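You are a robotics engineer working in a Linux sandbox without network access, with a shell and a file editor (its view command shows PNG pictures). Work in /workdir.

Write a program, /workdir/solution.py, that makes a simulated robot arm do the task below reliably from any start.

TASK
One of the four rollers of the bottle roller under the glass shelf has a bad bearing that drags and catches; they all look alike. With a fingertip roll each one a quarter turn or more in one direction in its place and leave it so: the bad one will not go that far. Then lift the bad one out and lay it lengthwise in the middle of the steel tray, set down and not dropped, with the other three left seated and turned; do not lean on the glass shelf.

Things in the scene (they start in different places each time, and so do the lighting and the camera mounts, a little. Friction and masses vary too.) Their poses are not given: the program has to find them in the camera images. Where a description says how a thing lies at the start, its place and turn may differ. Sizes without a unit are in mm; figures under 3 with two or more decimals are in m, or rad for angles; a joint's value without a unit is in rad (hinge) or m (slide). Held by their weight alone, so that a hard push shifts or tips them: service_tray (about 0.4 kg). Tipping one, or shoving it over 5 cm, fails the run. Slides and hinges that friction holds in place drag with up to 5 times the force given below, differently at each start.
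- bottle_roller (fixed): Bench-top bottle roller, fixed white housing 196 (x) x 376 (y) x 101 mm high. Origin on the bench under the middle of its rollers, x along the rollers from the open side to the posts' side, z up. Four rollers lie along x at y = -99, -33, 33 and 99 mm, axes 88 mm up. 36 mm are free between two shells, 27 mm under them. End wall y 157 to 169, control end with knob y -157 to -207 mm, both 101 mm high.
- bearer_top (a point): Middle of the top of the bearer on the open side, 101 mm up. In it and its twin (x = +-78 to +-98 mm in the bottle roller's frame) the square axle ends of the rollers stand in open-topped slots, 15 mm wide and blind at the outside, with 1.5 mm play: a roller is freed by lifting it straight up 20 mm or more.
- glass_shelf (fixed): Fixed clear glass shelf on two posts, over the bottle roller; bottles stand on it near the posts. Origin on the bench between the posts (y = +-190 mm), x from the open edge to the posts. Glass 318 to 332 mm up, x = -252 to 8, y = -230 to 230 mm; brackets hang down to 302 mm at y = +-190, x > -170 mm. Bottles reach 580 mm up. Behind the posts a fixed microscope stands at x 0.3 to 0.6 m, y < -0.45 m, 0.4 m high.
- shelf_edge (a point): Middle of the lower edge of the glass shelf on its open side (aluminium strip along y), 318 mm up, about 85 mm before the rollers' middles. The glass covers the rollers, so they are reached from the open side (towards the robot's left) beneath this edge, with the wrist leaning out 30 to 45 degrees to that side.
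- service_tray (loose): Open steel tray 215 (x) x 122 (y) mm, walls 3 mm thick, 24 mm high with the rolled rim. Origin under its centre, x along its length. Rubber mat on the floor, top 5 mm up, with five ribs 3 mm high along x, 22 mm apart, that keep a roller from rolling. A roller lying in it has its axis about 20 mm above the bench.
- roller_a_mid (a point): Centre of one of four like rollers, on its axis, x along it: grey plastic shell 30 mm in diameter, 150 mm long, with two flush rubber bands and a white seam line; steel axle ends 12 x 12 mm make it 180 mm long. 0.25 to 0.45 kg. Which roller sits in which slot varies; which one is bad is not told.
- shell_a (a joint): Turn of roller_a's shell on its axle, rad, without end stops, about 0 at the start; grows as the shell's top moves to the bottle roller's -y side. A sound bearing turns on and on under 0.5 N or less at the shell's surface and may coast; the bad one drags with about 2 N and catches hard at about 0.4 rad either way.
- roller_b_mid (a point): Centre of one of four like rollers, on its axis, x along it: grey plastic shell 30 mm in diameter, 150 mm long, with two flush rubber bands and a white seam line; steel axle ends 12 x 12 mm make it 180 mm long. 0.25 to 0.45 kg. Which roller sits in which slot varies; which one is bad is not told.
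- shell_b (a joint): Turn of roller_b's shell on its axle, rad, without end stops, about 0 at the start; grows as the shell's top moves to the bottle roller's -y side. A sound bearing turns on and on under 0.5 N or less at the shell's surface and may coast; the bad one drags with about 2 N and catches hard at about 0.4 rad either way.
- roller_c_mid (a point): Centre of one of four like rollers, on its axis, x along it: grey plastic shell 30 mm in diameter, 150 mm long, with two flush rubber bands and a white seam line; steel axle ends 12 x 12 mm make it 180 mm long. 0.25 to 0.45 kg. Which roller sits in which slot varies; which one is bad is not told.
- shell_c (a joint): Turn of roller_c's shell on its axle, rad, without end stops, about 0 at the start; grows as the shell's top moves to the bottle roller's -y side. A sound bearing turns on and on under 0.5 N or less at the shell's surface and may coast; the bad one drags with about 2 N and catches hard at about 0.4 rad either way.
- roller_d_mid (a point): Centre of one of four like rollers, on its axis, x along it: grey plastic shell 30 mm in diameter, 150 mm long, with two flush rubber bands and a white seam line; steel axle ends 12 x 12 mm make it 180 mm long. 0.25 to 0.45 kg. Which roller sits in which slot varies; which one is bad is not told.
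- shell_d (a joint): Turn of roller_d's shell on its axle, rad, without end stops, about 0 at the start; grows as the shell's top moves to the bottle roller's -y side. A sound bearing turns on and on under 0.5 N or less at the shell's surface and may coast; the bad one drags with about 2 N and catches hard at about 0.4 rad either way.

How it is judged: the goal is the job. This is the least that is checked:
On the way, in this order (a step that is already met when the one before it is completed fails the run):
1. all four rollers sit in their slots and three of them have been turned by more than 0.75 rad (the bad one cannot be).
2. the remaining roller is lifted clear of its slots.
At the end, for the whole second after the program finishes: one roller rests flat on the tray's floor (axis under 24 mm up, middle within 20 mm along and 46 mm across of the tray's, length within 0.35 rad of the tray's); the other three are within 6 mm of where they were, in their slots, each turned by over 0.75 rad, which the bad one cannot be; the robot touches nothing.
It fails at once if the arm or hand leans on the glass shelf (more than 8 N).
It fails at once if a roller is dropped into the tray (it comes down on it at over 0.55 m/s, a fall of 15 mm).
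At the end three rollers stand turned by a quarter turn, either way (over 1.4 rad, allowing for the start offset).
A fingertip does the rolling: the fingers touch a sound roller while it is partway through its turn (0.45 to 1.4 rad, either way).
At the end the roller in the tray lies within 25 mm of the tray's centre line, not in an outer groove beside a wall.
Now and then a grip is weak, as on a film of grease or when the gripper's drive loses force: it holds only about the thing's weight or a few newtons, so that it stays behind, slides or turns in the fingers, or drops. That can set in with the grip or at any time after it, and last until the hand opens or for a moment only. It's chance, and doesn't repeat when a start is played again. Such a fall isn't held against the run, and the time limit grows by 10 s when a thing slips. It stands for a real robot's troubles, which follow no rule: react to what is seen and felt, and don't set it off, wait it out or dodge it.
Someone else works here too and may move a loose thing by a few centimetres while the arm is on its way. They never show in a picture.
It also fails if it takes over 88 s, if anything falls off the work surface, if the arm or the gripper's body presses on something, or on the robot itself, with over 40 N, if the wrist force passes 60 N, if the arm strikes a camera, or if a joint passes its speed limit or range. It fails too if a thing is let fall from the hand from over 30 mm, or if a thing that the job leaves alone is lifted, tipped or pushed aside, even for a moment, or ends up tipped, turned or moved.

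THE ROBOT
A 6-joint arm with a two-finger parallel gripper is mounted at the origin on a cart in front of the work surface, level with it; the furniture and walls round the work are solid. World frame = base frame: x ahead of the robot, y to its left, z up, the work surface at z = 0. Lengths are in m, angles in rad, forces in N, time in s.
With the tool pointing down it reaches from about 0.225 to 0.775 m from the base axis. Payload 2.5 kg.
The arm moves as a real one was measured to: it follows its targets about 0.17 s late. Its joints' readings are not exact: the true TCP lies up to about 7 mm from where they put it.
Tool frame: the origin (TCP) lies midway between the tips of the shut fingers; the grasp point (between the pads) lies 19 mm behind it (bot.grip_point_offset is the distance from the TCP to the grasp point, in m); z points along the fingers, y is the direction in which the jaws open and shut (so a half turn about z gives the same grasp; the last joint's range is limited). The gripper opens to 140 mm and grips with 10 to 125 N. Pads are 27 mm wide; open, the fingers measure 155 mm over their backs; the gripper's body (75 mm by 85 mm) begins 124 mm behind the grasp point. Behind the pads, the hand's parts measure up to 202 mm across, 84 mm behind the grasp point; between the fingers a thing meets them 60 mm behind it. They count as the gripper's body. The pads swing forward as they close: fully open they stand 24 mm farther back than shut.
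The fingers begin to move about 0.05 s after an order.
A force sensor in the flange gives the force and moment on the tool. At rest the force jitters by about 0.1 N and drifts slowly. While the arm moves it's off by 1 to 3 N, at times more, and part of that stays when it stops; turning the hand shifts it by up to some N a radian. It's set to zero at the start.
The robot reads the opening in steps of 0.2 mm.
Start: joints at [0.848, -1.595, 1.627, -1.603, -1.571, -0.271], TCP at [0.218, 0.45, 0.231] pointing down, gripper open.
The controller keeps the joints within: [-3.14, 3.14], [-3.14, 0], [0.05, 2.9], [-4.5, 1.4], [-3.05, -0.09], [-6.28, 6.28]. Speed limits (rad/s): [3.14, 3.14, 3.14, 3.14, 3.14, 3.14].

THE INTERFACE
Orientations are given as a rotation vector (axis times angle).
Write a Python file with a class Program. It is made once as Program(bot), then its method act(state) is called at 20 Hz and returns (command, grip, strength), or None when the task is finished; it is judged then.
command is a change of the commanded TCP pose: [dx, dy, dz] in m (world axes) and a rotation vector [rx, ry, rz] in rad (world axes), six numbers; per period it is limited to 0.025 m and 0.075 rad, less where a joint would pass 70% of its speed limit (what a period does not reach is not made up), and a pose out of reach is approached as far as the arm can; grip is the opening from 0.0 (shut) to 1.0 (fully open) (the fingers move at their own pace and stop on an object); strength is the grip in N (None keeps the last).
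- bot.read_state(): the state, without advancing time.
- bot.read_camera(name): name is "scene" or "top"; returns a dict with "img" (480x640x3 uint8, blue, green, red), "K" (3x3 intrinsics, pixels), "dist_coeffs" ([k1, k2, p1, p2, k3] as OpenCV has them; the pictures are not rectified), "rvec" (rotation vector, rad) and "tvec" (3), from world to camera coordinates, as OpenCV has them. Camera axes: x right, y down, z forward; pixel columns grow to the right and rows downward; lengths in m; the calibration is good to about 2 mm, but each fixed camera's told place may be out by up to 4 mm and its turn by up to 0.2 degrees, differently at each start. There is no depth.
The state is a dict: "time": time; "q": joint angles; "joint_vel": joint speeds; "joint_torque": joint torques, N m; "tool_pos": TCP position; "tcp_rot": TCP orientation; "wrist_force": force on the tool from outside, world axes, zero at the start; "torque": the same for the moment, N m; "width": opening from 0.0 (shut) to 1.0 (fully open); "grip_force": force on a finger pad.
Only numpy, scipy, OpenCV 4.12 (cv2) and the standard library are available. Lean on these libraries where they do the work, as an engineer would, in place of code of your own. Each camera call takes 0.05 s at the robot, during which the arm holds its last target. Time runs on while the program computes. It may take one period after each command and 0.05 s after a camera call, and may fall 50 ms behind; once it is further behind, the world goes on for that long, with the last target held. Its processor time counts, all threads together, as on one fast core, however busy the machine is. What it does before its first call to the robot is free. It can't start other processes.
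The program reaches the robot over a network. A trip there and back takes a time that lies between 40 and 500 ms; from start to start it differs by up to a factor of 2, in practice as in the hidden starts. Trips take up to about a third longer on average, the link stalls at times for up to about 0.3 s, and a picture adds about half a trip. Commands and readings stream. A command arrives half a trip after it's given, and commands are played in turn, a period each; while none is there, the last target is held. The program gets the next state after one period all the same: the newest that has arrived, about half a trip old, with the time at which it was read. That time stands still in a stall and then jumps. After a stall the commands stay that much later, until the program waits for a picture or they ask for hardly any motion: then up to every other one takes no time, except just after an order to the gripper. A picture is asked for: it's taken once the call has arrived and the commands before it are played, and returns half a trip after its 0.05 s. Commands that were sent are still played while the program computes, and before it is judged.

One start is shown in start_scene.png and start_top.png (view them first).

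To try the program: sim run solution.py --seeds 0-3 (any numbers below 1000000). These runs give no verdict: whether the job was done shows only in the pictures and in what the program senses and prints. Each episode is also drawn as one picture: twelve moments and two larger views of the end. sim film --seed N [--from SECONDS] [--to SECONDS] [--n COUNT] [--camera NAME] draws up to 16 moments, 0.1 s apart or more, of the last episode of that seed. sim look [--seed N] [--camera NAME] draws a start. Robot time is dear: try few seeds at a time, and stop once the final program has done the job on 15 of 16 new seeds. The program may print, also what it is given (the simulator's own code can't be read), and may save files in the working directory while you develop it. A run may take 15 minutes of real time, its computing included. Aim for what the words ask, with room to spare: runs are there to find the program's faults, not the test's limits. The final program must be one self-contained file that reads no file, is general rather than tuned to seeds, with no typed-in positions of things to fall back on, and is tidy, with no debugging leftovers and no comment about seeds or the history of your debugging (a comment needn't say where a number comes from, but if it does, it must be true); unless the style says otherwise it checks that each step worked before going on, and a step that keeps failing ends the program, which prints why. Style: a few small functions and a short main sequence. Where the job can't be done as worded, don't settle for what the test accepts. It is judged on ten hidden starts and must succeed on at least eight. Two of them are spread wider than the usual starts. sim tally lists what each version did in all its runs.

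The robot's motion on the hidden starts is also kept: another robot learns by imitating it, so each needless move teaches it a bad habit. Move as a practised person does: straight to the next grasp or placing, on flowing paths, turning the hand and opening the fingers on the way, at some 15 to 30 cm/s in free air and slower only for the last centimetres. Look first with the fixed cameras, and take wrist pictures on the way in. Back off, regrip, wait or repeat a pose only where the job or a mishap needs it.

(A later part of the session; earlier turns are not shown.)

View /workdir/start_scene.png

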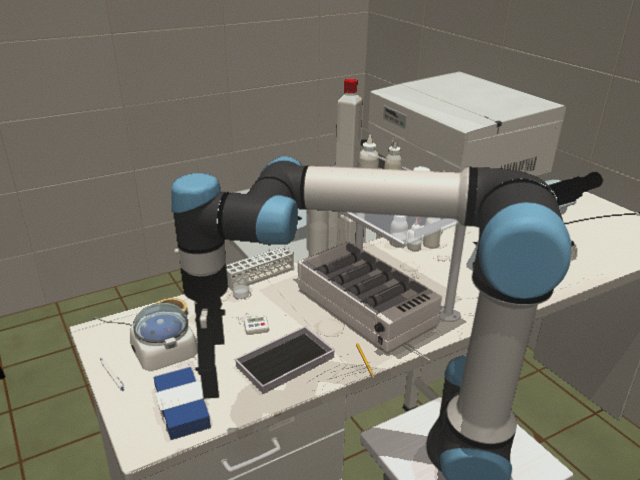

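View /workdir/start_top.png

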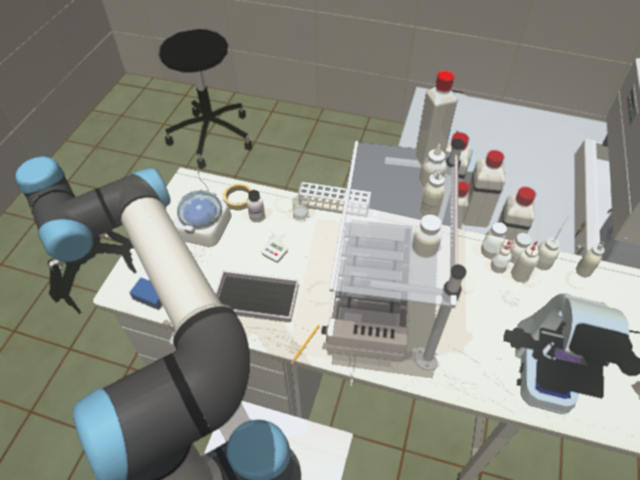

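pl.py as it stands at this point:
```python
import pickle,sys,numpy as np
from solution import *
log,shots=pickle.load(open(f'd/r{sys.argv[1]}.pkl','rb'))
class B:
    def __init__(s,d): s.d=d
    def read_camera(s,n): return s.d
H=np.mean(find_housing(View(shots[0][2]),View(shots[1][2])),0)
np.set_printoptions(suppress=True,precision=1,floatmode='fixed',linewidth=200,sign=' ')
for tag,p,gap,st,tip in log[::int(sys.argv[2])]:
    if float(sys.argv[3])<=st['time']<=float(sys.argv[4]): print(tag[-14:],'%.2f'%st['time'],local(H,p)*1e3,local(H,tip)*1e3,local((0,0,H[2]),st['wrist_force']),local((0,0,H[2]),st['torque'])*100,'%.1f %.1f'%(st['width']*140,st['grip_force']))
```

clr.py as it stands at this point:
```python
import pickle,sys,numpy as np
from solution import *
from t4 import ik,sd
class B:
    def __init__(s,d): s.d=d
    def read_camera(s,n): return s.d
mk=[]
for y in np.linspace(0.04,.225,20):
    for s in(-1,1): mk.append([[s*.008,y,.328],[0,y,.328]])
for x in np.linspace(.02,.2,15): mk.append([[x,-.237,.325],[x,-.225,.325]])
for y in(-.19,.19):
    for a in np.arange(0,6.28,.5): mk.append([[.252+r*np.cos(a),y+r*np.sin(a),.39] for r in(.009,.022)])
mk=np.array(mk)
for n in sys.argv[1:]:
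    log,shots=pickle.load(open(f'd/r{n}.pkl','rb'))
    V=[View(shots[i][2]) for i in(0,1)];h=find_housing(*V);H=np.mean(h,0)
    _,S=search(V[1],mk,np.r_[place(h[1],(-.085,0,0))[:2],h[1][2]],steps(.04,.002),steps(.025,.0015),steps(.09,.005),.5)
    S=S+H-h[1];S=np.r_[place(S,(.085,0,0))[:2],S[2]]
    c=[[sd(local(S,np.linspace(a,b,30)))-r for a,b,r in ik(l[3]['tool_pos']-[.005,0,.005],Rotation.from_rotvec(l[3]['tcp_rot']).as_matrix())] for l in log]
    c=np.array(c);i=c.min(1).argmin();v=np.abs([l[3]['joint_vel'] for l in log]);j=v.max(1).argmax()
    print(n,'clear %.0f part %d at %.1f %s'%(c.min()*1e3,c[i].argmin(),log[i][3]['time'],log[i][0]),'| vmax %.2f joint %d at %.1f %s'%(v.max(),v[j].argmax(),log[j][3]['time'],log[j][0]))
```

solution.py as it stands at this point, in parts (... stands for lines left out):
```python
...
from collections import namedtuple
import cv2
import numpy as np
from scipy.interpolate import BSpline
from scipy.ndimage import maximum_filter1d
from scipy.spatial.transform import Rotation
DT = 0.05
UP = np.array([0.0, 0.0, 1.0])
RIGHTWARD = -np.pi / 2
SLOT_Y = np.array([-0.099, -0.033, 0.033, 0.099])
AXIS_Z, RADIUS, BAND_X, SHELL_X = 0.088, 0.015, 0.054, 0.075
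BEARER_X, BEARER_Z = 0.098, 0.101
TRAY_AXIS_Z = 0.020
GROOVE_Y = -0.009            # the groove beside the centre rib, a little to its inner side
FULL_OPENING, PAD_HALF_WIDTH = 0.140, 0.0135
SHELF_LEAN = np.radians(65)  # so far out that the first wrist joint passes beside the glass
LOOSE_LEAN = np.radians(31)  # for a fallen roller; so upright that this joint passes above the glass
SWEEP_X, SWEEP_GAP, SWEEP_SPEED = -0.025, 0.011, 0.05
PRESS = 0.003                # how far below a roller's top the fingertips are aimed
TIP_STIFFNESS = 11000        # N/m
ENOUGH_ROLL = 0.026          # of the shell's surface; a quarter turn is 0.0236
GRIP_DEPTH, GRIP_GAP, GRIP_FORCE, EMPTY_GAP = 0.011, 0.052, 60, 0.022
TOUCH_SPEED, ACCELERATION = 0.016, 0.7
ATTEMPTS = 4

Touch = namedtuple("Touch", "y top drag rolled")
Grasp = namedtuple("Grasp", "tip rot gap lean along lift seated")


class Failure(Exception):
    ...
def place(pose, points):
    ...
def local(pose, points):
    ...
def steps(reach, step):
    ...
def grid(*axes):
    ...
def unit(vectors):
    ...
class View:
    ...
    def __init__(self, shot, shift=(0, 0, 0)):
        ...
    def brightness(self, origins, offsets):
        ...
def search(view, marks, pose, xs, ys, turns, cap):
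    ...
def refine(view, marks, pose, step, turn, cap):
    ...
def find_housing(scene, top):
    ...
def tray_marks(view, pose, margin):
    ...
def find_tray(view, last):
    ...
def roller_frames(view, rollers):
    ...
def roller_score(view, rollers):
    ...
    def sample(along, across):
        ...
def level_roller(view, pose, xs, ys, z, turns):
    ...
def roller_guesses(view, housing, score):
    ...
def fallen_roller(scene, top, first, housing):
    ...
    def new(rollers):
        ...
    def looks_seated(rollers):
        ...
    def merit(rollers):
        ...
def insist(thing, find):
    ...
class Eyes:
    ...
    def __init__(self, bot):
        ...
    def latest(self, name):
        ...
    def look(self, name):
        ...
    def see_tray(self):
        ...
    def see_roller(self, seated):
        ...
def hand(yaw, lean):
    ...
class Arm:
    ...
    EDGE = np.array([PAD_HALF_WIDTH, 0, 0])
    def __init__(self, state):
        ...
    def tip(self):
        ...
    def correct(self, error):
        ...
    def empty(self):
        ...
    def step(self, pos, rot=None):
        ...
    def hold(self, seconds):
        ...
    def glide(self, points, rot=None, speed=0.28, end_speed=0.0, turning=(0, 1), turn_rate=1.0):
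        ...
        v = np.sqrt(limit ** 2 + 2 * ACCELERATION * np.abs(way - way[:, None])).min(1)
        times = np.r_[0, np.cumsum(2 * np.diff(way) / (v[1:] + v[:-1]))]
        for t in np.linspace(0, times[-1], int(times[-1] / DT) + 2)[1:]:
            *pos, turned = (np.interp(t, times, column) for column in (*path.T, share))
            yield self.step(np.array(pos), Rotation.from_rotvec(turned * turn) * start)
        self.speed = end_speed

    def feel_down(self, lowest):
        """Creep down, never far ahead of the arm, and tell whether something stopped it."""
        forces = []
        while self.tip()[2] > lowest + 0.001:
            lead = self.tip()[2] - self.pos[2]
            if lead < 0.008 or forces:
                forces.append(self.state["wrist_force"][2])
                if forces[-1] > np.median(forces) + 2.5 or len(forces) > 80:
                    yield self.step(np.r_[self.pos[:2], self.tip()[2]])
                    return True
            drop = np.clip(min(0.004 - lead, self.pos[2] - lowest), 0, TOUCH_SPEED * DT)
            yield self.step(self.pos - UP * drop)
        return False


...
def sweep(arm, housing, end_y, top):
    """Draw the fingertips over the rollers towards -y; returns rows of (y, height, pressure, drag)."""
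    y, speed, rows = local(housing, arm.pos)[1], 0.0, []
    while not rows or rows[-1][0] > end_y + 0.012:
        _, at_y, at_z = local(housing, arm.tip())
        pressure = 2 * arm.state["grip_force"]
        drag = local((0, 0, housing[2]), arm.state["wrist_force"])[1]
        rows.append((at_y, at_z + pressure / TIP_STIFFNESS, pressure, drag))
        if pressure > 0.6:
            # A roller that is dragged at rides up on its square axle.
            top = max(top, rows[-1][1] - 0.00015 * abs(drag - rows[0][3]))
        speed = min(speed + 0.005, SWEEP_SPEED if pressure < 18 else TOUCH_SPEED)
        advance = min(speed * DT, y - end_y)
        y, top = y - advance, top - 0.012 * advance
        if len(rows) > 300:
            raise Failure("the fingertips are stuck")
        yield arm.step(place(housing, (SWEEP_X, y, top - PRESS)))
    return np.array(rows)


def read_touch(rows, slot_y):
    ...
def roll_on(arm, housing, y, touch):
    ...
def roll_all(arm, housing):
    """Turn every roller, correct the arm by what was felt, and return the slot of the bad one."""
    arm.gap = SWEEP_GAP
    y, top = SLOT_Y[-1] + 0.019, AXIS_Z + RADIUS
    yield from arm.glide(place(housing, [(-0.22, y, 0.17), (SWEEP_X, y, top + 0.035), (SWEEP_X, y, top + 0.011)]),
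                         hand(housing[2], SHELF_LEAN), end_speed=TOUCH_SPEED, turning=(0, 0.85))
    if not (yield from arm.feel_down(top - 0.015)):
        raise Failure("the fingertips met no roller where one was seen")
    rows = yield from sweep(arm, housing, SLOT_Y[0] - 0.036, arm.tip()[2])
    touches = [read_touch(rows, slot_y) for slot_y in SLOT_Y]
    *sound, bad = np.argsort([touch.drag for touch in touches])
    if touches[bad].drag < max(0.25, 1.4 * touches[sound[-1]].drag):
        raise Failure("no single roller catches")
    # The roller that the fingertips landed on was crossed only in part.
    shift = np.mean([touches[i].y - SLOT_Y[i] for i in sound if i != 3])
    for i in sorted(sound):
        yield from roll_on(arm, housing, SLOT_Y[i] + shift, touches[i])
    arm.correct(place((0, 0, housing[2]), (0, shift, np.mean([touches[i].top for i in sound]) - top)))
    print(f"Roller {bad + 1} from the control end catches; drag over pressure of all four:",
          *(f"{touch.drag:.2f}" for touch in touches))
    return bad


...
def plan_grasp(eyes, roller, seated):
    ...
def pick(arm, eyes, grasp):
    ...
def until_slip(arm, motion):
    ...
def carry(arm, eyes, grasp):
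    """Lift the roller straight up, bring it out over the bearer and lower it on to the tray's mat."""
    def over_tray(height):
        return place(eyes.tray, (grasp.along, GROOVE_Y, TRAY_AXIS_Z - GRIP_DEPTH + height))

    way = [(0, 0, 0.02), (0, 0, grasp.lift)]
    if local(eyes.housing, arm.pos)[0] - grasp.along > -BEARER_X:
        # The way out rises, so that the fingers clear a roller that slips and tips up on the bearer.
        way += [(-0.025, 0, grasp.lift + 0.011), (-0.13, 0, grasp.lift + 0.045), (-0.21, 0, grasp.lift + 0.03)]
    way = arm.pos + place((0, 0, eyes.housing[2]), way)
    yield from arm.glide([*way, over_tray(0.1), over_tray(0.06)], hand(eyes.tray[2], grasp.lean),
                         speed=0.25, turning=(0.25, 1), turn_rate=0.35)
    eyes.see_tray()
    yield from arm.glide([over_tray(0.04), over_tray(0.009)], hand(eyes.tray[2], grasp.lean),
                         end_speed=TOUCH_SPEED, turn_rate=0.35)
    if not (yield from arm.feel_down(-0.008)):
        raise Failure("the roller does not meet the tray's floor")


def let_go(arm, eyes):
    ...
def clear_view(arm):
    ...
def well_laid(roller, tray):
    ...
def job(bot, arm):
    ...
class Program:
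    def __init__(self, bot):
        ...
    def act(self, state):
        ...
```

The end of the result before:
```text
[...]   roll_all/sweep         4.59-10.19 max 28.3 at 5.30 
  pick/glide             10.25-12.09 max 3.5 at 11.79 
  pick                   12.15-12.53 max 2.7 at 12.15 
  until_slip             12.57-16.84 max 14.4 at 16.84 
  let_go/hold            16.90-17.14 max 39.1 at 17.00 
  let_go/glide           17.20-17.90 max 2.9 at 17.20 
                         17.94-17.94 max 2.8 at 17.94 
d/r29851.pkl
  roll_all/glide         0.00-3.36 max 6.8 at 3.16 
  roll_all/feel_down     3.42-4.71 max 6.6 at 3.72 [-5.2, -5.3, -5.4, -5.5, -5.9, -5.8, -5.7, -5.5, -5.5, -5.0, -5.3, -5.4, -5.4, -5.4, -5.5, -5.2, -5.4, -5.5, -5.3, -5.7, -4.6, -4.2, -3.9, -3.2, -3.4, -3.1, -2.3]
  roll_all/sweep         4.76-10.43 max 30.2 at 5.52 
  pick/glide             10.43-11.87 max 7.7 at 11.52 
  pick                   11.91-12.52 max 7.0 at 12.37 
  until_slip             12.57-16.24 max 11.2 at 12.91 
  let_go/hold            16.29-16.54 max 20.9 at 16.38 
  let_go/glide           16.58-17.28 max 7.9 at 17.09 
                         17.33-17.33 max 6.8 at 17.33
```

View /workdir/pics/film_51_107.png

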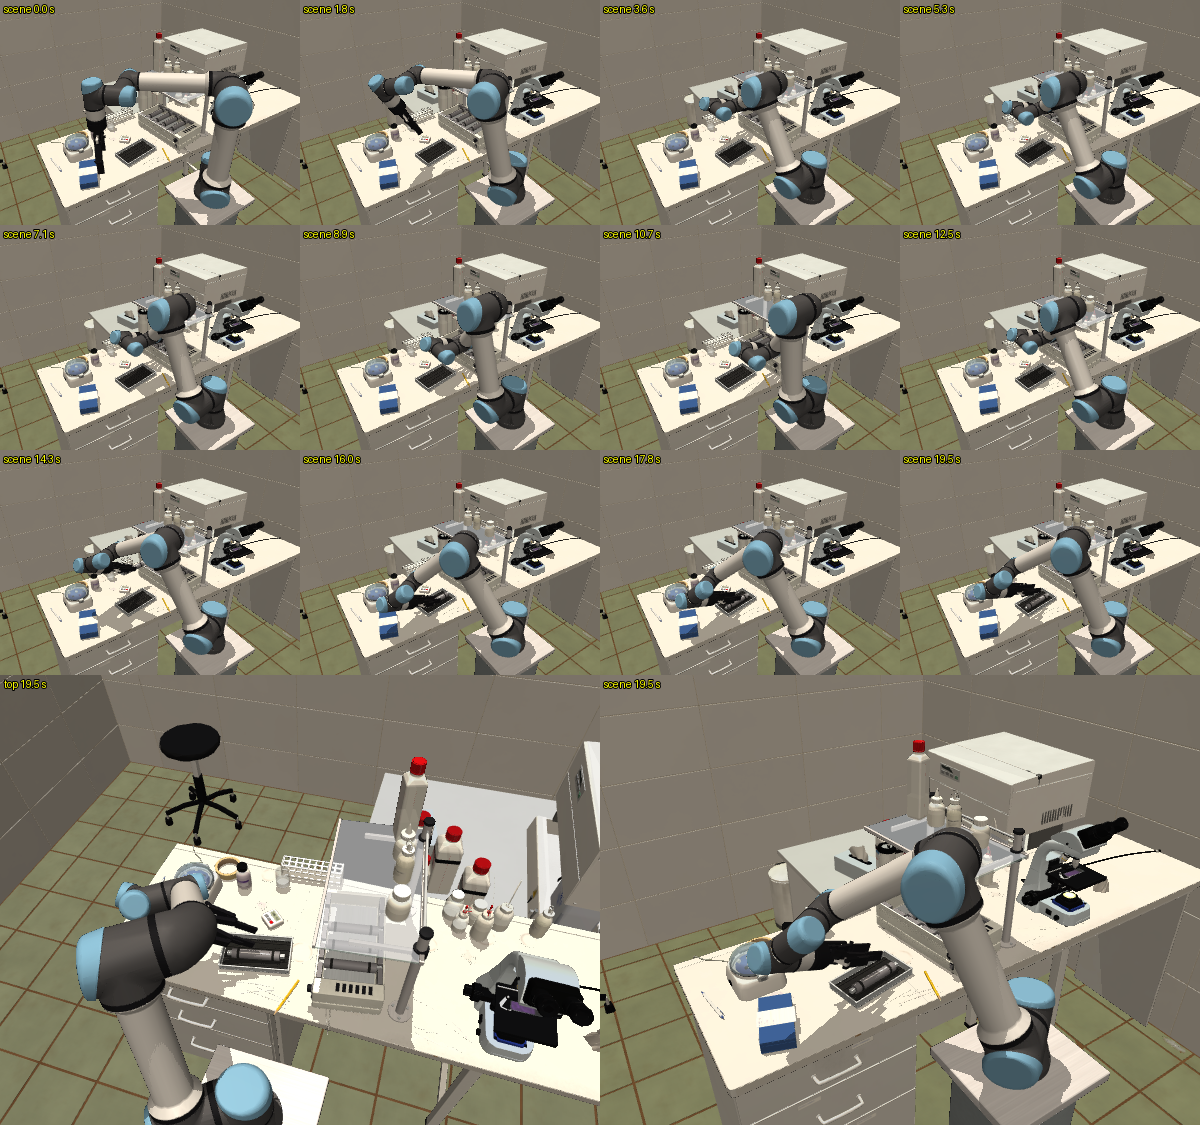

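```bash
cd /workdir; python3 pl.py 29851 1 4.25 6.3 | cut -c1-110; echo; python3 pl.py 29168 1 4.35 5.5| cut -c1-110; python3 pl.py 29168 1 16 17.3
```

```text
_all/feel_down 4.26 [-25.0 118.0 104.1] [-25.0 118.0 108.1] [-2.8 -1.6 -5.5] [-15.1 159.7  11.3] 10.9 0.0
_all/feel_down 4.32 [-25.0 118.0 103.3] [-25.0 118.0 107.3] [-2.9 -1.6 -5.3] [-15.3 160.3  11.7] 10.9 0.0
_all/feel_down 4.36 [-25.0 118.0 102.8] [-25.0 118.0 106.8] [-2.5 -1.9 -5.7] [-17.5 159.1  11.1] 10.9 0.0
_all/feel_down 4.42 [-25.0 118.0 102.0] [-25.0 118.0 106.0] [-2.5 -1.3 -4.6] [-11.8 142.7  18.6] 10.9 0.3
_all/feel_down 4.46 [-25.0 118.0 101.5] [-25.0 118.1 105.5] [-2.4 -1.3 -4.2] [ -9.7 129.2  25.1] 10.9 0.6
_all/feel_down 4.51 [-25.0 118.0 101.0] [-25.0 118.1 105.0] [-2.7 -0.7 -3.9] [ -4.2 112.1  34.8] 10.9 0.9
_all/feel_down 4.57 [-25.0 118.0 100.3] [-24.9 118.2 104.3] [-2.7  0.1 -3.2] [  5.7  88.3  55.4] 10.9 1.4
_all/feel_down 4.62 [-25.0 118.0  99.7] [-24.9 118.2 103.7] [-2.7  0.4 -3.4] [  3.9  93.6  54.3] 10.9 1.3
_all/feel_down 4.66 [-25.0 118.0  99.2] [-25.0 118.2 103.2] [-2.6  0.3 -3.1] [  7.1  97.1  62.5] 10.9 1.4
_all/feel_down 4.71 [-25.0 118.0 102.6] [-24.9 118.3 102.6] [-2.2  0.7 -2.3] [ 17.5  75.0  82.9] 10.9 1.8
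roll_all/sweep 4.76 [-25.0 117.8  99.6] [-24.9 118.3 102.2] [-2.4  1.8 -1.9] [  28.4   58.1  105.0] 10.9 2.3
roll_all/sweep 4.81 [-25.0 117.3  99.6] [-24.9 118.4 101.7] [-2.8  2.4 -1.4] [  42.6   44.3  132.0] 10.9 2.8
roll_all/sweep 4.86 [-25.0 116.5  99.6] [-24.9 118.5 101.3] [-2.5  3.3 -1.3] [  56.5   30.9  162.4] 10.9 3.4
roll_all/sweep 4.92 [-25.0 115.5  99.6] [-24.9 118.5 101.5] [-2.3  2.4 -1.6] [  43.9   46.7  134.5] 10.9 2.7
roll_all/sweep 4.96 [-25.0 114.3  99.5] [-24.9 118.5 101.5] [-2.5  2.7 -1.6] [  44.9   37.6  139.2] 10.9 2.9
roll_all/sweep 5.02 [-25.0 112.8  99.5] [-24.9 118.3 101.3] [-2.8  4.0 -0.5] [  65.5   11.3  182.3] 10.9 3.8
roll_all/sweep 5.06 [-25.0 111.0  99.5] [-24.9 118.1 101.2] [-3.4  5.6  0.5] [ 82.9 -10.5 217.3] 10.9 4.5
roll_all/sweep 5.12 [-25.0 109.0  99.5] [-24.9 117.6 101.3] [-4.0  6.9  1.8] [105.9 -53.8 264.6] 10.9 5.6
roll_all/sweep 5.17 [-25.0 106.7  99.4] [-24.9 116.9 101.5] [-4.4  8.1  4.3] [ 124.1 -104.9  303.9] 10.9 6.8
roll_all/sweep 5.21 [-25.0 104.3  99.4] [-24.8 116.2 101.8] [-4.5  9.0  6.1] [ 134.4 -154.9  328.0] 10.9 7.7
roll_all/sweep 5.26 [-25.0 101.7  99.5] [-24.8 115.2 102.1] [-5.1 10.1  8.6] [ 140.6 -230.0  348.1] 10.9 9.0
roll_all/sweep 5.31 [-25.0 101.0 100.1] [-24.7 113.9 102.6] [-4.7 11.8 11.7] [ 172.2 -332.1  410.9] 10.9 10.9
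roll_all/sweep 5.36 [-25.0 100.2 100.9] [-24.7 112.4 103.2] [-5.6 12.0 15.1] [ 176.4 -426.1  419.1] 10.9 12.4
roll_all/sweep 5.41 [-25.0  99.4 102.6] [-24.6 110.8 104.1] [-8.6 10.6 23.5] [ 147.3 -641.1  378.5] 10.9 15.8
roll_all/sweep 5.46 [-25.0  98.6 104.2] [-24.6 108.8 104.8] [-9.6  6.6 26.9] [  86.6 -733.2  257.3] 10.9 17.0
roll_all/sweep 5.52 [-25.0  97.8 105.3] [-24.6 106.5 105.3] [-10.1   1.4  28.4] [   1.6 -760.2   88.6] 10.9 16
roll_all/sweep 5.56 [-25.0  97.0 105.3] [-24.6 105.0 105.4] [-9.9 -1.5 26.7] [ -48.7 -716.6   -4.5] 10.9 16.2
roll_all/sweep 5.62 [-25.0  96.2 105.2] [-24.7 103.1 105.6] [-8.3 -4.6 21.1] [ -88.3 -569.1  -89.1] 10.9 13.5
roll_all/sweep 5.67 [-25.0  95.4 105.2] [-24.8 101.7 105.8] [-6.7 -5.3 14.3] [ -90.9 -391.1 -106.5] 10.9 10.4
roll_all/sweep 5.71 [-25.0  94.3 105.2] [-24.8 100.5 105.9] [-4.5 -4.8  8.1] [ -85.4 -233.7 -105.8] 10.9 7.2
roll_all/sweep 5.77 [-25.0  93.0 105.2] [-24.8  99.1 106.0] [-3.8 -1.8  4.5] [ -32.3 -128.8  -16.2] 10.9 4.3
roll_all/sweep 5.82 [-25.0  91.5 105.2] [-24.8  98.3 106.2] [-3.0 -0.4  1.2] [ -1.4 -51.4  37.9] 10.9 3.0
roll_all/sweep 5.86 [-25.0  89.7 105.2] [-24.8  97.5 106.2] [-2.6  1.0  0.2] [ 14.0 -26.8  61.6] 10.9 3.1
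roll_all/sweep 5.92 [-25.0  87.6 105.1] [-24.8  96.5 106.3] [-2.9  1.3  1.1] [ 26.7 -38.4  87.5] 10.9 3.5
roll_all/sweep 5.96 [-25.0  85.3 105.1] [-24.8  95.7 106.4] [-3.4  1.2  1.7] [ 27.1 -61.9  86.8] 10.9 3.9
roll_all/sweep 6.01 [-25.0  82.8 105.1] [-24.8  94.6 106.6] [-3.2  1.1  3.4] [  29.1 -109.5   89.4] 10.9 4.7
roll_all/sweep 6.07 [-25.0  80.3 105.1] [-24.8  93.1 106.9] [-4.5  0.6  5.1] [  21.3 -145.6   69.7] 10.9 5.3
roll_all/sweep 6.12 [-25.0  77.8 105.0] [-24.7  91.5 107.0] [-4.5 -0.0  5.9] [  10.8 -171.8   45.9] 10.9 5.9
roll_all/sweep 6.16 [-25.0  75.3 105.0] [-24.8  90.0 107.1] [-4.6 -0.6  6.7] [  -2.0 -174.9   22.8] 10.9 6.0
roll_all/sweep 6.21 [-25.0  72.8 105.0] [-24.8  87.9 107.0] [-4.4 -2.0  5.3] [ -18.6 -160.3  -10.9] 10.9 5.6
roll_all/sweep 6.27 [-25.0  70.3 104.9] [-24.8  85.1 106.7] [-3.0 -2.6  3.0] [-34.2 -91.1 -38.9] 10.9 4.0

_all/feel_down 4.35 [-25.0 118.0 104.0] [-25.0 118.0 108.0] [-1.9  0.8  0.9] [ -2.5 164.4   6.7] 10.9 0.0
_all/feel_down 4.40 [-25.0 118.0 103.3] [-25.0 118.0 107.3] [-1.8  0.9  1.1] [ -3.0 164.6   6.4] 10.9 0.0
_all/feel_down 4.45 [-25.0 118.0 102.6] [-25.0 118.0 106.6] [-2.2  1.5  1.3] [ -4.7 151.3   9.4] 10.9 0.2
_all/feel_down 4.49 [-25.0 118.0 102.2] [-25.0 118.0 106.2] [-2.1  1.2  2.8] [ -6.8 110.7   8.8] 10.9 0.9
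_all/feel_down 4.55 [-25.0 118.0 105.7] [-24.9 118.1 105.7] [-2.9  1.4  4.8] [-10.6  42.0   5.0] 10.9 1.9
roll_all/sweep 4.59 [-25.0 117.8 102.9] [-24.9 118.2 105.4] [-2.9  2.0  6.0] [-1.2 13.8 23.4] 10.9 2.5
roll_all/sweep 4.65 [-25.0 117.2 102.9] [-24.9 118.3 104.9] [-3.3  3.4  7.7] [ 15.0 -30.0  58.5] 10.9 3.5
roll_all/sweep 4.70 [-25.0 116.5 102.9] [-24.8 118.4 104.7] [-3.9  3.7  8.7] [ 24.6 -73.6  80.8] 10.9 4.4
roll_all/sweep 4.75 [-25.0 115.5 102.8] [-24.8 118.4 105.0] [-3.2  3.4  7.0] [ 23.3 -16.1  73.4] 10.9 3.3
roll_all/sweep 4.80 [-25.0 114.3 102.8] [-24.9 118.3 105.0] [-2.8  3.7  7.7] [ 28.4 -29.0  85.0] 10.9 3.6
roll_all/sweep 4.85 [-25.0 112.8 102.8] [-24.8 118.1 104.8] [-3.4  3.6  8.9] [ 26.2 -64.0  84.2] 10.9 4.1
roll_all/sweep 4.90 [-25.0 111.0 102.8] [-24.8 117.8 104.7] [-2.9  4.0  9.4] [ 29.9 -87.0  92.9] 10.9 4.4
roll_all/sweep 4.94 [-25.0 109.0 102.8] [-24.8 117.3 104.7] [-2.6  4.4  9.5] [ 31.4 -99.8  96.6] 10.9 4.6
roll_all/sweep 5.00 [-25.0 106.7 102.7] [-24.8 116.4 104.6] [-2.1  6.1  8.5] [ 59.2 -73.5 148.2] 10.9 4.5
roll_all/sweep 5.05 [-25.0 104.2 102.7] [-24.8 115.4 104.5] [-1.9  9.4  9.1] [110.7 -99.3 249.2] 10.9 5.7
roll_all/sweep 5.10 [-25.0 101.8 102.7] [-24.7 114.4 105.1] [-4.3 10.2 16.0] [ 113.8 -256.3  265.2] 10.9 8.3
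roll_all/sweep 5.15 [-25.0 100.9 103.3] [-24.7 113.0 105.7] [-5.1  9.3 17.5] [  94.8 -312.5  237.2] 10.9 9.3
roll_all/sweep 5.20 [-25.0 100.1 103.9] [-24.6 111.3 106.0] [-6.1  8.2 19.6] [  73.2 -366.5  194.9] 10.9 10.1
roll_all/sweep 5.25 [-25.0  99.4 103.9] [-24.6 109.3 106.2] [-4.7 13.7 19.7] [ 167.5 -377.1  374.5] 10.9 9.7
roll_all/sweep 5.30 [-25.0  98.5 103.9] [-24.7 107.5 106.6] [-3.4 19.6 20.1] [ 261.7 -411.3  557.2] 10.9 9.7
roll_all/sweep 5.35 [-25.0  97.8 104.0] [-24.6 105.7 107.1] [-3.9 14.6 21.7] [ 178.4 -444.2  404.3] 10.9 10.2
roll_all/sweep 5.40 [-25.0  96.7 104.0] [-24.6 104.0 107.2] [-3.1 13.5 19.6] [ 159.3 -413.1  359.5] 10.9 8.4
roll_all/sweep 5.45 [-25.0  95.4 104.8] [-24.6 102.6 107.1] [-3.0  4.0 10.7] [  25.6 -158.3   85.9] 10.9 5.5
roll_all/sweep 5.50 [-25.0  93.8 104.8] [-24.6 101.3 106.7] [-1.8 12.7 15.0] [ 160.8 -286.6  346.5] 10.9 6.7
until_slip 16.00 [-294.1  -52.5   14.8] [-294.1  -52.7   18.2] [-2.1  1.3 -2.3] [-12.0 260.1   7.6] 27.0 59.3
until_slip 16.04 [-294.1  -52.5   14.0] [-294.1  -52.7   17.8] [-1.9  1.5 -2.4] [-13.0 260.1   8.2] 27.0 59.3
until_slip 16.10 [-294.1  -52.5   13.2] [-294.1  -52.7   17.2] [-2.0  0.9 -2.6] [-12.6 259.9   8.3] 27.0 59.3
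until_slip 16.15 [-294.1  -52.5   12.5] [-294.1  -52.7   16.5] [-2.0  1.2 -2.7] [-12.7 261.7   7.0] 27.0 59.3
until_slip 16.20 [-294.1  -52.5   11.9] [-294.1  -52.7   15.9] [-1.9  1.5 -2.3] [-12.1 261.1   7.3] 27.0 59.3
until_slip 16.25 [-294.1  -52.5   11.1] [-294.2  -52.7   15.1] [-1.6  1.2 -2.5] [-12.0 262.0   6.8] 27.0 59.3
until_slip 16.29 [-294.1  -52.5   10.5] [-294.1  -52.7   14.5] [-2.1  1.3 -2.4] [-12.1 261.7   6.7] 27.0 59.3
until_slip 16.35 [-294.1  -52.5    9.7] [-294.2  -52.7   13.6] [-2.3  1.2 -2.2] [-11.8 260.7   7.2] 27.0 59.3
until_slip 16.40 [-294.1  -52.5    8.9] [-294.1  -52.7   12.9] [-2.3  1.1 -2.2] [-13.1 261.6   7.2] 27.0 59.3
until_slip 16.45 [-294.1  -52.5    8.2] [-294.1  -52.7   12.2] [-2.3  1.2 -2.4] [-11.4 261.3   7.4] 27.0 59.3
until_slip 16.50 [-294.1  -52.5    7.5] [-294.1  -52.7   11.5] [-2.1  1.4 -2.4] [-13.2 259.0   7.9] 27.0 59.3
until_slip 16.54 [-294.1  -52.5    6.9] [-294.1  -52.7   10.9] [-2.0  1.6 -2.4] [-12.0 260.9   8.7] 27.0 59.3
until_slip 16.60 [-294.1  -52.5    6.1] [-294.1  -52.7   10.0] [-2.3  1.7 -2.4] [-13.3 260.5   8.0] 27.0 59.3
until_slip 16.64 [-294.1  -52.5    5.4] [-294.1  -52.7    9.4] [-1.9  1.3 -2.7] [-11.6 260.9   9.0] 27.0 59.3
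until_slip 16.70 [-294.1  -52.5    4.6] [-294.1  -52.7    8.5] [-2.3  1.0 -2.4] [-11.9 261.1   8.1] 27.0 59.3
until_slip 16.75 [-294.1  -52.5    3.8] [-294.1  -52.7    7.8] [-2.2  1.3 -2.7] [-12.3 260.2   7.2] 27.0 59.3
until_slip 16.79 [-294.1  -52.5    3.2] [-294.1  -52.7    7.2] [-1.9  1.2 -1.1] [-17.5 209.6   1.3] 27.0 59.3
until_slip 16.84 [-294.1  -52.5    6.9] [-294.1  -52.6    6.9] [-4.1 -3.6 13.3] [ -77.8 -153.4 -140.9] 27.0 60.2
let_go/hold 16.90 [-294.1  -52.5    6.9] [-294.0  -52.3    6.7] [-4.5 -6.1 24.4] [-115.3 -473.7 -229.8] 27.0 60.9
let_go/hold 16.94 [-294.1  -52.5    6.9] [-294.0  -52.1    6.5] [-4.7 -8.1 32.5] [-140.9 -702.6 -294.4] 27.0 61.4
let_go/hold 17.00 [-294.1  -52.5    6.9] [-293.9  -51.8    6.4] [-4.8 -9.4 37.7] [-154.3 -858.9 -334.4] 27.0 61.7
let_go/hold 17.05 [-294.1  -52.5    6.9] [-293.9  -51.9    6.7] [-0.0 -4.4 23.3] [ -85.4 -495.1 -176.9] 27.0 60.6
let_go/hold 17.09 [-294.1  -52.5    6.9] [-293.9  -51.9    6.8] [ 1.7 -0.4 13.7] [ -32.3 -239.9  -53.9] 27.0 59.8
let_go/hold 17.14 [-294.1  -52.5    6.9] [-293.9  -52.0    6.9] [ 0.9  2.5  4.6] [  3.8  31.7  29.9] 28.0 37.9
let_go/glide 17.20 [-294.1  -52.5    7.7] [-294.1  -52.4    6.7] [-2.5  1.2  0.6] [-11.7 165.4   7.4] 41.0 0.0
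let_go/glide 17.25 [-294.1  -52.5   10.1] [-294.1  -52.5    6.7] [-2.2  1.1  0.7] [-10.5 162.4   9.2] 43.9 0.0
let_go/glide 17.30 [-294.1  -52.5   14.1] [-294.1  -52.5    6.8] [-2.3  1.0  0.6] [-10.8 163.8   8.1] 43.9 0.0
```

```bash
cd /workdir; python3 - <<'E'
s=open('solution.py').read()
def rep(a,b):
    global s
    assert s.count(a)==1,a
    s=s.replace(a,b)
rep("def feel_down(self, lowest):","def feel_down(self, lowest, pad_limit=np.inf):")
rep('''                if forces[-1] > np.median(forces) + 2.5 or len(forces) > 80:
''','''                pushed = forces[-1] > np.median(forces) + 2.5 or self.state["grip_force"] > pad_limit
                if pushed or len(forces) > 120:
''')
rep("min(0.004 - lead,","min(0.003 - lead,")
rep("arm.feel_down(top - 0.015)","arm.feel_down(top - 0.015, pad_limit=0.25)")
rep("over_tray(0.009)","over_tray(0.007)")
rep("TOUCH_SPEED, ACCELERATION = 0.016","TOUCH_SPEED, ACCELERATION = 0.013")
rep("        y, top = y - advance, top - 0.012 * advance\n","        # The aim sinks a little on the way, in case the next roller lies lower.\n        y, top = y - advance, top - 0.012 * advance\n")
open('solution.py','w').write(s)
E
rm -f pics/film*; sim run solution.py --seeds 200-215 | grep -v -E "printed|drawn" | sed 's/(forces smoothed over 0.04 s; joint_speed as a share of its limit)//'; ls pics
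```

```text
seed 200: ran (18.72 s)
  peaks : {'wrist_N': 25.37, 'joint_speed': 0.34}
    Roller 1 from the control end catches; drag over pressure of all four: 1.03 0.11 0.08 0.09
    Done: it lies in the tray, 0 mm along and -9 mm across from the middle.
seed 201: ran (18.92 s)
  peaks : {'wrist_N': 22.06, 'joint_speed': 0.4}
    Roller 2 from the control end catches; drag over pressure of all four: 0.06 0.86 0.11 0.07
    Done: it lies in the tray, 2 mm along and -15 mm across from the middle.
seed 202: ran (19.57 s, 0.07 s of it while the program computed)
  peaks : {'wrist_N': 25.78, 'joint_speed': 0.39}
    Roller 4 from the control end catches; drag over pressure of all four: 0.10 0.07 0.09 0.71
    Done: it lies in the tray, 4 mm along and -12 mm across from the middle.
seed 203: ran (19.08 s, 0.05 s of it while the program computed)
  peaks : {'wrist_N': 20.94, 'joint_speed': 0.33}; upsets: ['service_tray was moved 23 mm at 14.0 s']
    Roller 3 from the control end catches; drag over pressure of all four: 0.09 0.10 0.88 0.14
    Done: it lies in the tray, 2 mm along and -9 mm across from the middle.
seed 204: ran (17.92 s, 0.05 s of it while the program computed)
  peaks : {'wrist_N': 21.29, 'joint_speed': 0.37}
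    Roller 3 from the control end catches; drag over pressure of all four: 0.07 0.11 0.90 0.03
    Done: it lies in the tray, 4 mm along and -12 mm across from the middle.
seed 205: ran (19.47 s, 0.06 s of it while the program computed)
  peaks : {'wrist_N': 25.04, 'joint_speed': 0.32}; upsets: ['service_tray was moved 21 mm at 2.1 s']
    Roller 4 from the control end catches; drag over pressure of all four: 0.06 0.05 0.11 0.81
    Done: it lies in the tray, 2 mm along and -9 mm across from the middle.
seed 206: ran (18.57 s, 0.06 s of it while the program computed)
  peaks : {'wrist_N': 22.4, 'joint_speed': 0.39}; upsets: ['service_tray was moved 22 mm at 13.5 s']
    Roller 2 from the control end catches; drag over pressure of all four: 0.09 0.83 0.11 0.01
    Done: it lies in the tray, 2 mm along and -12 mm across from the middle.
seed 207: ran (19.27 s, 0.07 s of it while the program computed)
  peaks : {'wrist_N': 24.09, 'joint_speed': 0.36}; upsets: ['service_tray was moved 16 mm at 0.9 s']
    Roller 4 from the control end catches; drag over pressure of all four: 0.08 0.06 0.08 0.68
    Done: it lies in the tray, 0 mm along and -9 mm across from the middle.
seed 208: ran (18.1 s)
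  peaks : {'wrist_N': 23.59, 'joint_speed': 0.45}
    Roller 1 from the control end catches; drag over pressure of all four: 0.81 0.08 0.07 0.07
    Done: it lies in the tray, 0 mm along and -12 mm across from the middle.
seed 209: ran (18.87 s)
  peaks : {'wrist_N': 19.87, 'joint_speed': 0.32}
    Roller 4 from the control end catches; drag over pressure of all four: 0.10 0.10 0.10 0.80
    Done: it lies in the tray, 4 mm along and -12 mm across from the middle.
seed 210: ran (18.54 s, 0.06 s of it while the program computed)
  peaks : {'wrist_N': 23.55, 'joint_speed': 0.42}; upsets: ['service_tray was moved 23 mm at 13.6 s']
    Roller 1 from the control end catches; drag over pressure of all four: 0.81 0.08 0.07 0.06
    Done: it lies in the tray, 2 mm along and -15 mm across from the middle.
seed 211: ran (18.82 s, 0.05 s of it while the program computed)
  peaks : {'wrist_N': 23.18, 'joint_speed': 0.42}; upsets: ['service_tray was moved 22 mm at 1.7 s']
    Roller 2 from the control end catches; drag over pressure of all four: 0.10 0.91 0.11 0.06
    Done: it lies in the tray, 2 mm along and -9 mm across from the middle.
seed 212: ran (18.44 s, 0.06 s of it while the program computed)
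  peaks : {'wrist_N': 23.04, 'joint_speed': 0.42}
    Roller 3 from the control end catches; drag over pressure of all four: 0.10 0.04 0.74 0.04
    Done: it lies in the tray, 4 mm along and -6 mm across from the middle.
seed 213: ran (20.06 s, 0.05 s of it while the program computed)
  peaks : {'wrist_N': 22.26, 'joint_speed': 0.32}
    Roller 4 from the control end catches; drag over pressure of all four: 0.06 0.06 0.08 0.64
    Done: it lies in the tray, 4 mm along and -9 mm across from the middle.
seed 214: ran (18.44 s)
  peaks : {'wrist_N': 23.25, 'joint_speed': 0.45}; upsets: ['service_tray was moved 24 mm at 1.7 s']
    Roller 3 from the control end catches; drag over pressure of all four: 0.06 0.05 0.87 0.08
    Done: it lies in the tray, 4 mm along and -3 mm across from the middle.
seed 215: ran (18.46 s)
  peaks : {'wrist_N': 27.41, 'joint_speed': 0.57}; upsets: ['service_tray was moved 25 mm at 1.4 s']
    Roller 1 from the control end catches; drag over pressure of all four: 0.88 0.07 0.12 0.07
    Done: it lies in the tray, 0 mm along and -15 mm across from the middle.
16 run
film_69_200.png
film_69_201.png
film_69_202.png
film_69_203.png
film_69_204.png
film_69_205.png
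film_69_206.png
film_69_207.png
film_69_208.png
film_69_209.png
film_69_210.png
film_69_211.png
film_69_212.png
film_69_213.png
film_69_214.png
film_69_215.png
look_1.png
m_scene.png
m_top.png
part_0_4.png
z.png
```

```bash
cd /workdir; python3 - <<'E'
import cv2,numpy as np
T=[cv2.resize(cv2.imread(f'pics/film_69_{n}.png')[860:1030,180:410],None,fx=2,fy=2,interpolation=cv2.INTER_CUBIC) for n in range(200,216)]
cv2.imwrite('pics/z.png',np.vstack([np.hstack(T[i:i+4]) for i in range(0,16,4)]))
E
sim tally; grep -n "print\|seed" solution.py; wc -l solution.py; mkdir -p dev; mv t[0-9]*.py x.py e[12].py base.py core.py clr.py drop.py fk.py grab.py mc.py pk.py pl.py sh.py v.py wrap.py d dev/; ls
```

View /workdir/pics/z.png

```text
version 1, grab.py: 2 runs, on seeds 0-1; peak wrist force 0 N, highest fall 0 mm, largest shift of a thing to be left alone 0 mm
version 2, grab.py: 16 runs, on seeds 0-15; peak wrist force 0 N, highest fall 0 mm, largest shift of a thing to be left alone 0 mm
version 3, x.py: 1 runs, on seeds 5; peak wrist force 15 N, highest fall 0 mm, largest shift of a thing to be left alone 0 mm
version 4, x.py: 1 runs, on seeds 5; peak wrist force 20 N, highest fall 0 mm, largest shift of a thing to be left alone 0 mm
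version 5, x.py: 8 runs, on seeds 0-4,6-8; peak wrist force 39 N, highest fall 0 mm, largest shift of a thing to be left alone 0 mm
version 6, x.py: 5 runs, on seeds 2,4-5,7,9; peak wrist force 63 N, highest fall 68 mm, largest shift of a thing to be left alone 6 mm
version 7, x.py: 6 runs, on seeds 2,4-5,7,9-10; peak wrist force 36 N, highest fall 82 mm, largest shift of a thing to be left alone 6 mm
version 8, x.py: 4 runs, on seeds 5,9,11-12; peak wrist force 31 N, highest fall 82 mm, largest shift of a thing to be left alone 12 mm
version 9, solution.py: 8 runs, on seeds 100-107; peak wrist force 35 N, highest fall 0 mm, largest shift of a thing to be left alone 0 mm
version 10, x.py: 2 runs, on seeds 105,107; peak wrist force 36 N, highest fall 0 mm, largest shift of a thing to be left alone 0 mm
version 11, solution.py as it stands: 16 runs, on seeds 200-215; peak wrist force 27 N, highest fall 0 mm, largest shift of a thing to be left alone 0 mm
426:    print(f"Roller {bad + 1} from the control end catches; drag over pressure of all four:",
547:                print("The roller stayed in its slots; gripping again.")
551:            print("The roller is not where it should be; looking for it.")
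556:            print(f"Done: it lies in the tray, {x:.0f} mm along and {y:.0f} mm across from the middle.")
571:            print("Stopped:", failure)
572 solution.py
dev
pics
solution.py
start_scene.png
start_top.png
```

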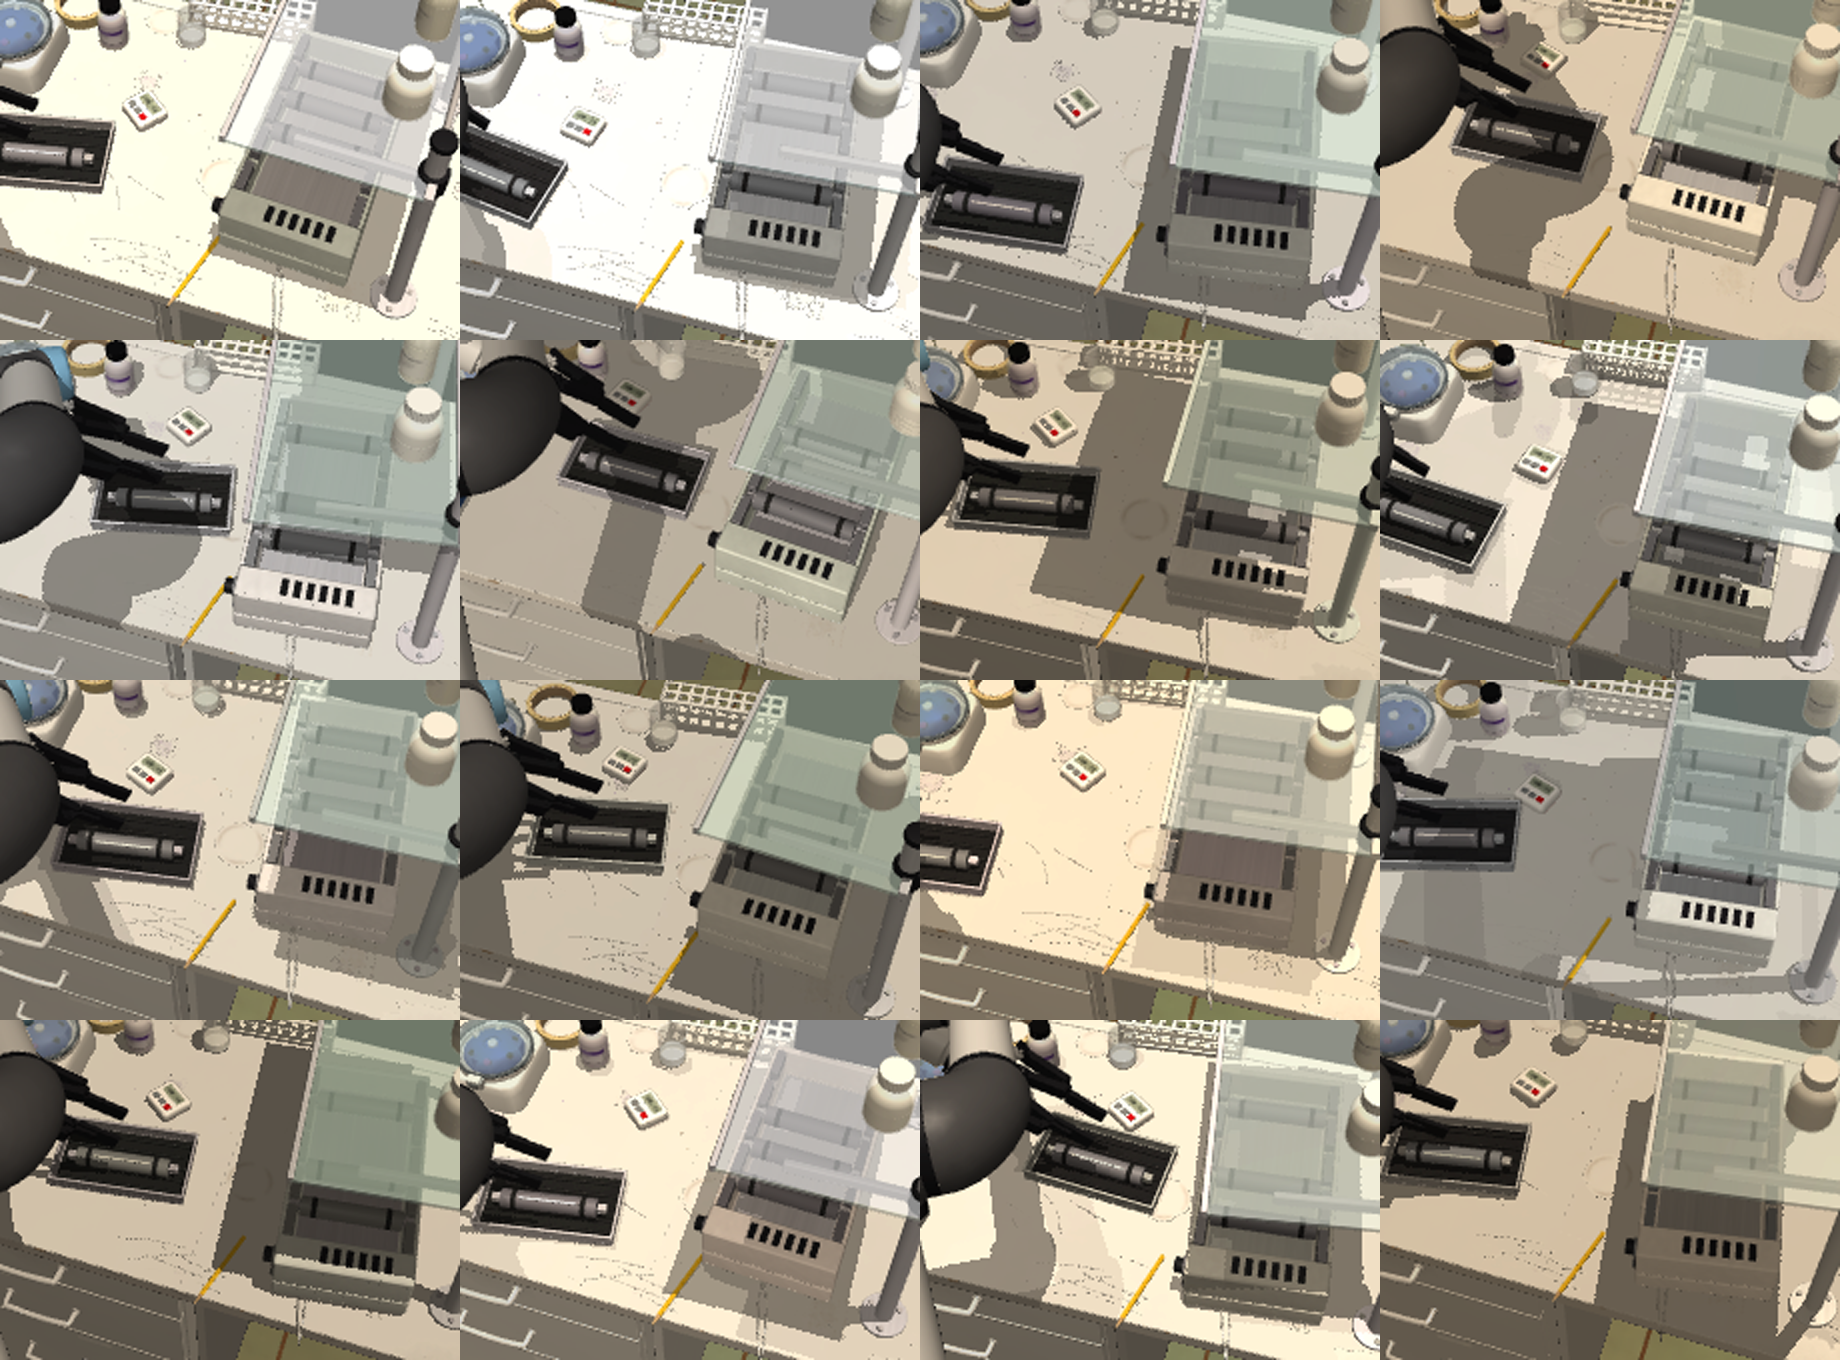

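```bash
cd /workdir; sim film --seed 205 --from 7.8 --to 11.5 --n 4 --camera top; python3 - <<'E'
import cv2,numpy as np
T=[]
for n in (205,202,206,213):
    im=cv2.imread(f'pics/film_69_{n}.png')
    T.append(np.hstack([cv2.resize(im[890:1000,290:410],None,fx=4,fy=4,interpolation=cv2.INTER_CUBIC),cv2.resize(im[880:990,900:1020],None,fx=4,fy=4,interpolation=cv2.INTER_CUBIC)]))
cv2.imwrite('pics/z.png',(255*(np.vstack([np.hstack(T[:2]),np.hstack(T[2:])])/255)**.7).astype('u1'))
E
```

View /workdir/pics/z.png

```text
picture: /workdir/pics/part_1_205.png
```

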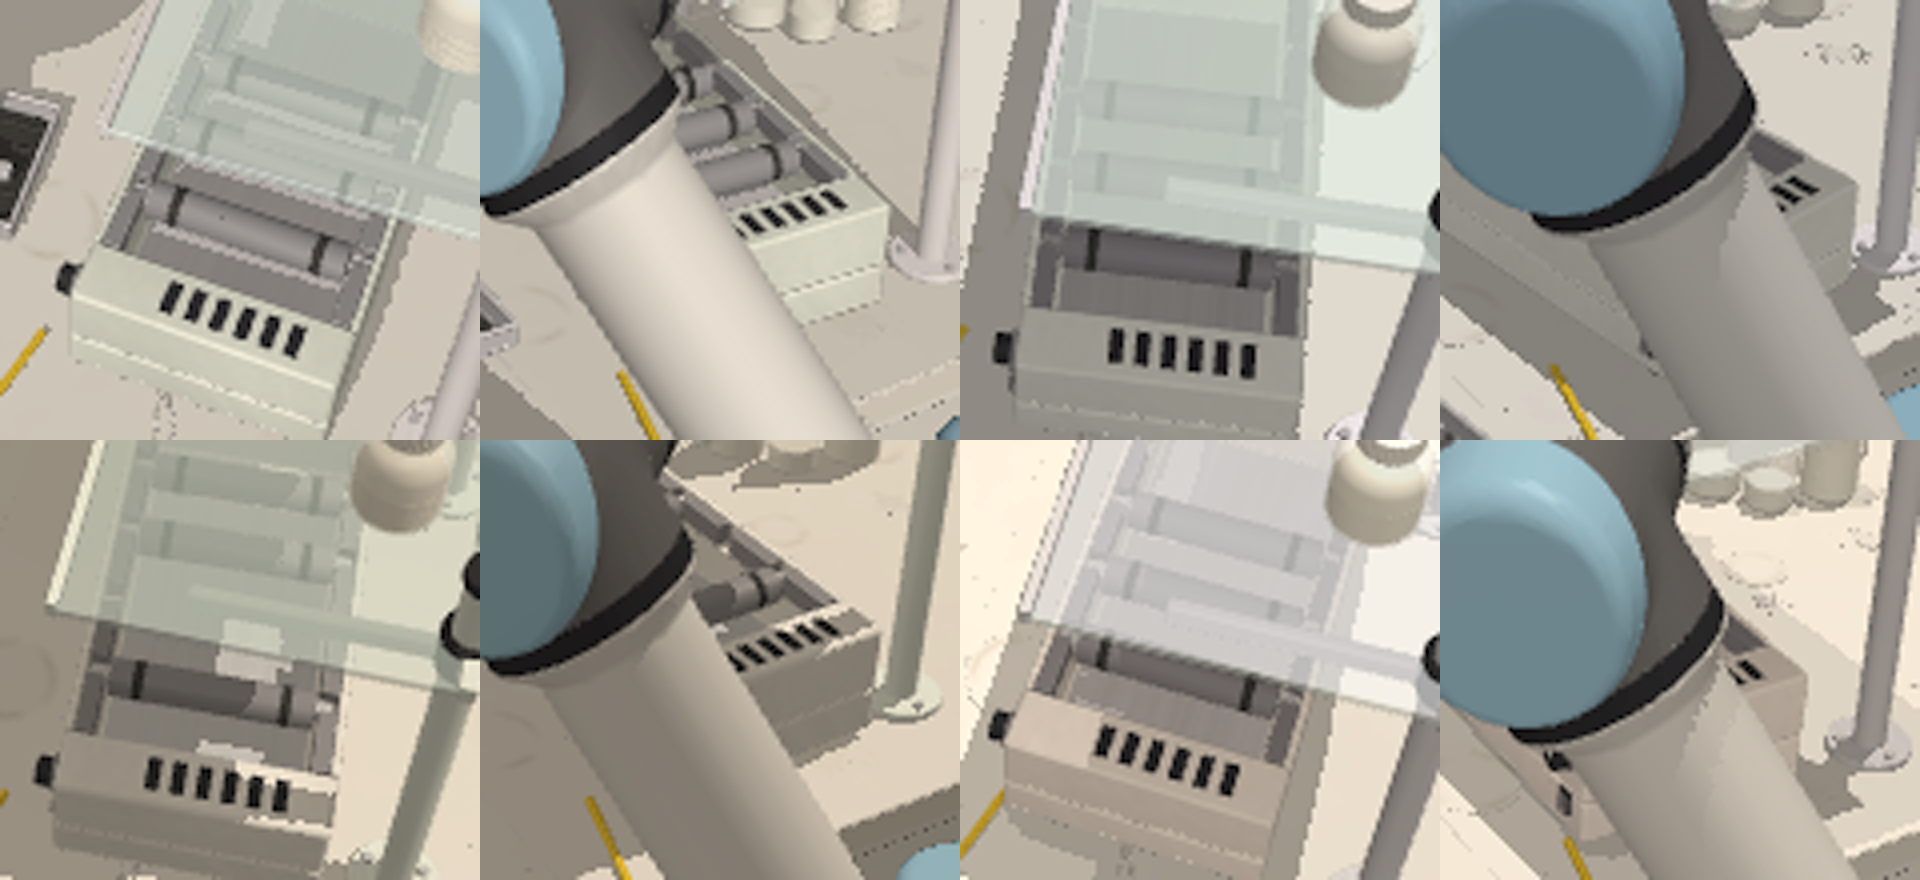

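```bash
cd /workdir; mkdir -p d; cat solution.py dev/wrap.py dev/drop.py > x.py; sim run x.py --seeds 2,7,10 | grep -v -E "printed|drawn" | sed 's/(forces smoothed over 0.04 s; joint_speed as a share of its limit)//'; PYTHONPATH=. python3 dev/clr.py 28615 29752 29379; sim tally | tail -2; rm -rf x.py d __pycache__
```

```text
seed 2: ran (21.37 s)
  peaks : {'wrist_N': 21.95, 'joint_speed': 0.31}; upsets: ['service_tray was moved 19 mm at 16.2 s']
    Roller 4 from the control end catches; drag over pressure of all four: 0.08 0.06 0.10 0.64
    The roller stayed in its slots; gripping again.
    Done: it lies in the tray, 6 mm along and -12 mm across from the middle.
    id 28615
seed 7: ran (30.52 s, 0.41 s of it while the program computed)
  peaks : {'wrist_N': 23.84, 'joint_speed': 0.35}
    Roller 3 from the control end catches; drag over pressure of all four: 0.06 0.12 0.89 0.03
    The roller is not where it should be; looking for it.
    Done: it lies in the tray, 2 mm along and -9 mm across from the middle.
    id 29752
seed 10: ran (28.89 s, 0.6 s of it while the program computed)
  peaks : {'wrist_N': 23.35, 'joint_speed': 0.4}
    Roller 1 from the control end catches; drag over pressure of all four: 0.81 0.08 0.11 0.07
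    The roller is not where it should be; looking for it.
    Done: it lies in the tray, 2 mm along and -9 mm across from the middle.
    id 29379
3 run
version 11, solution.py as it stands: 16 runs, on seeds 200-215; peak wrist force 27 N, highest fall 0 mm, largest shift of a thing to be left alone 0 mm
version 12, x.py: 3 runs, on seeds 2,7,10; peak wrist force 24 N, highest fall 36 mm, largest shift of a thing to be left alone 8 mm
Traceback (most recent call last):
  File "/workdir/dev/clr.py", line 2, in <module>
    from solution import *
  File "/workdir/solution.py", line 12, in <module>
    import cv2
ModuleNotFoundError: No module named 'cv2'
```

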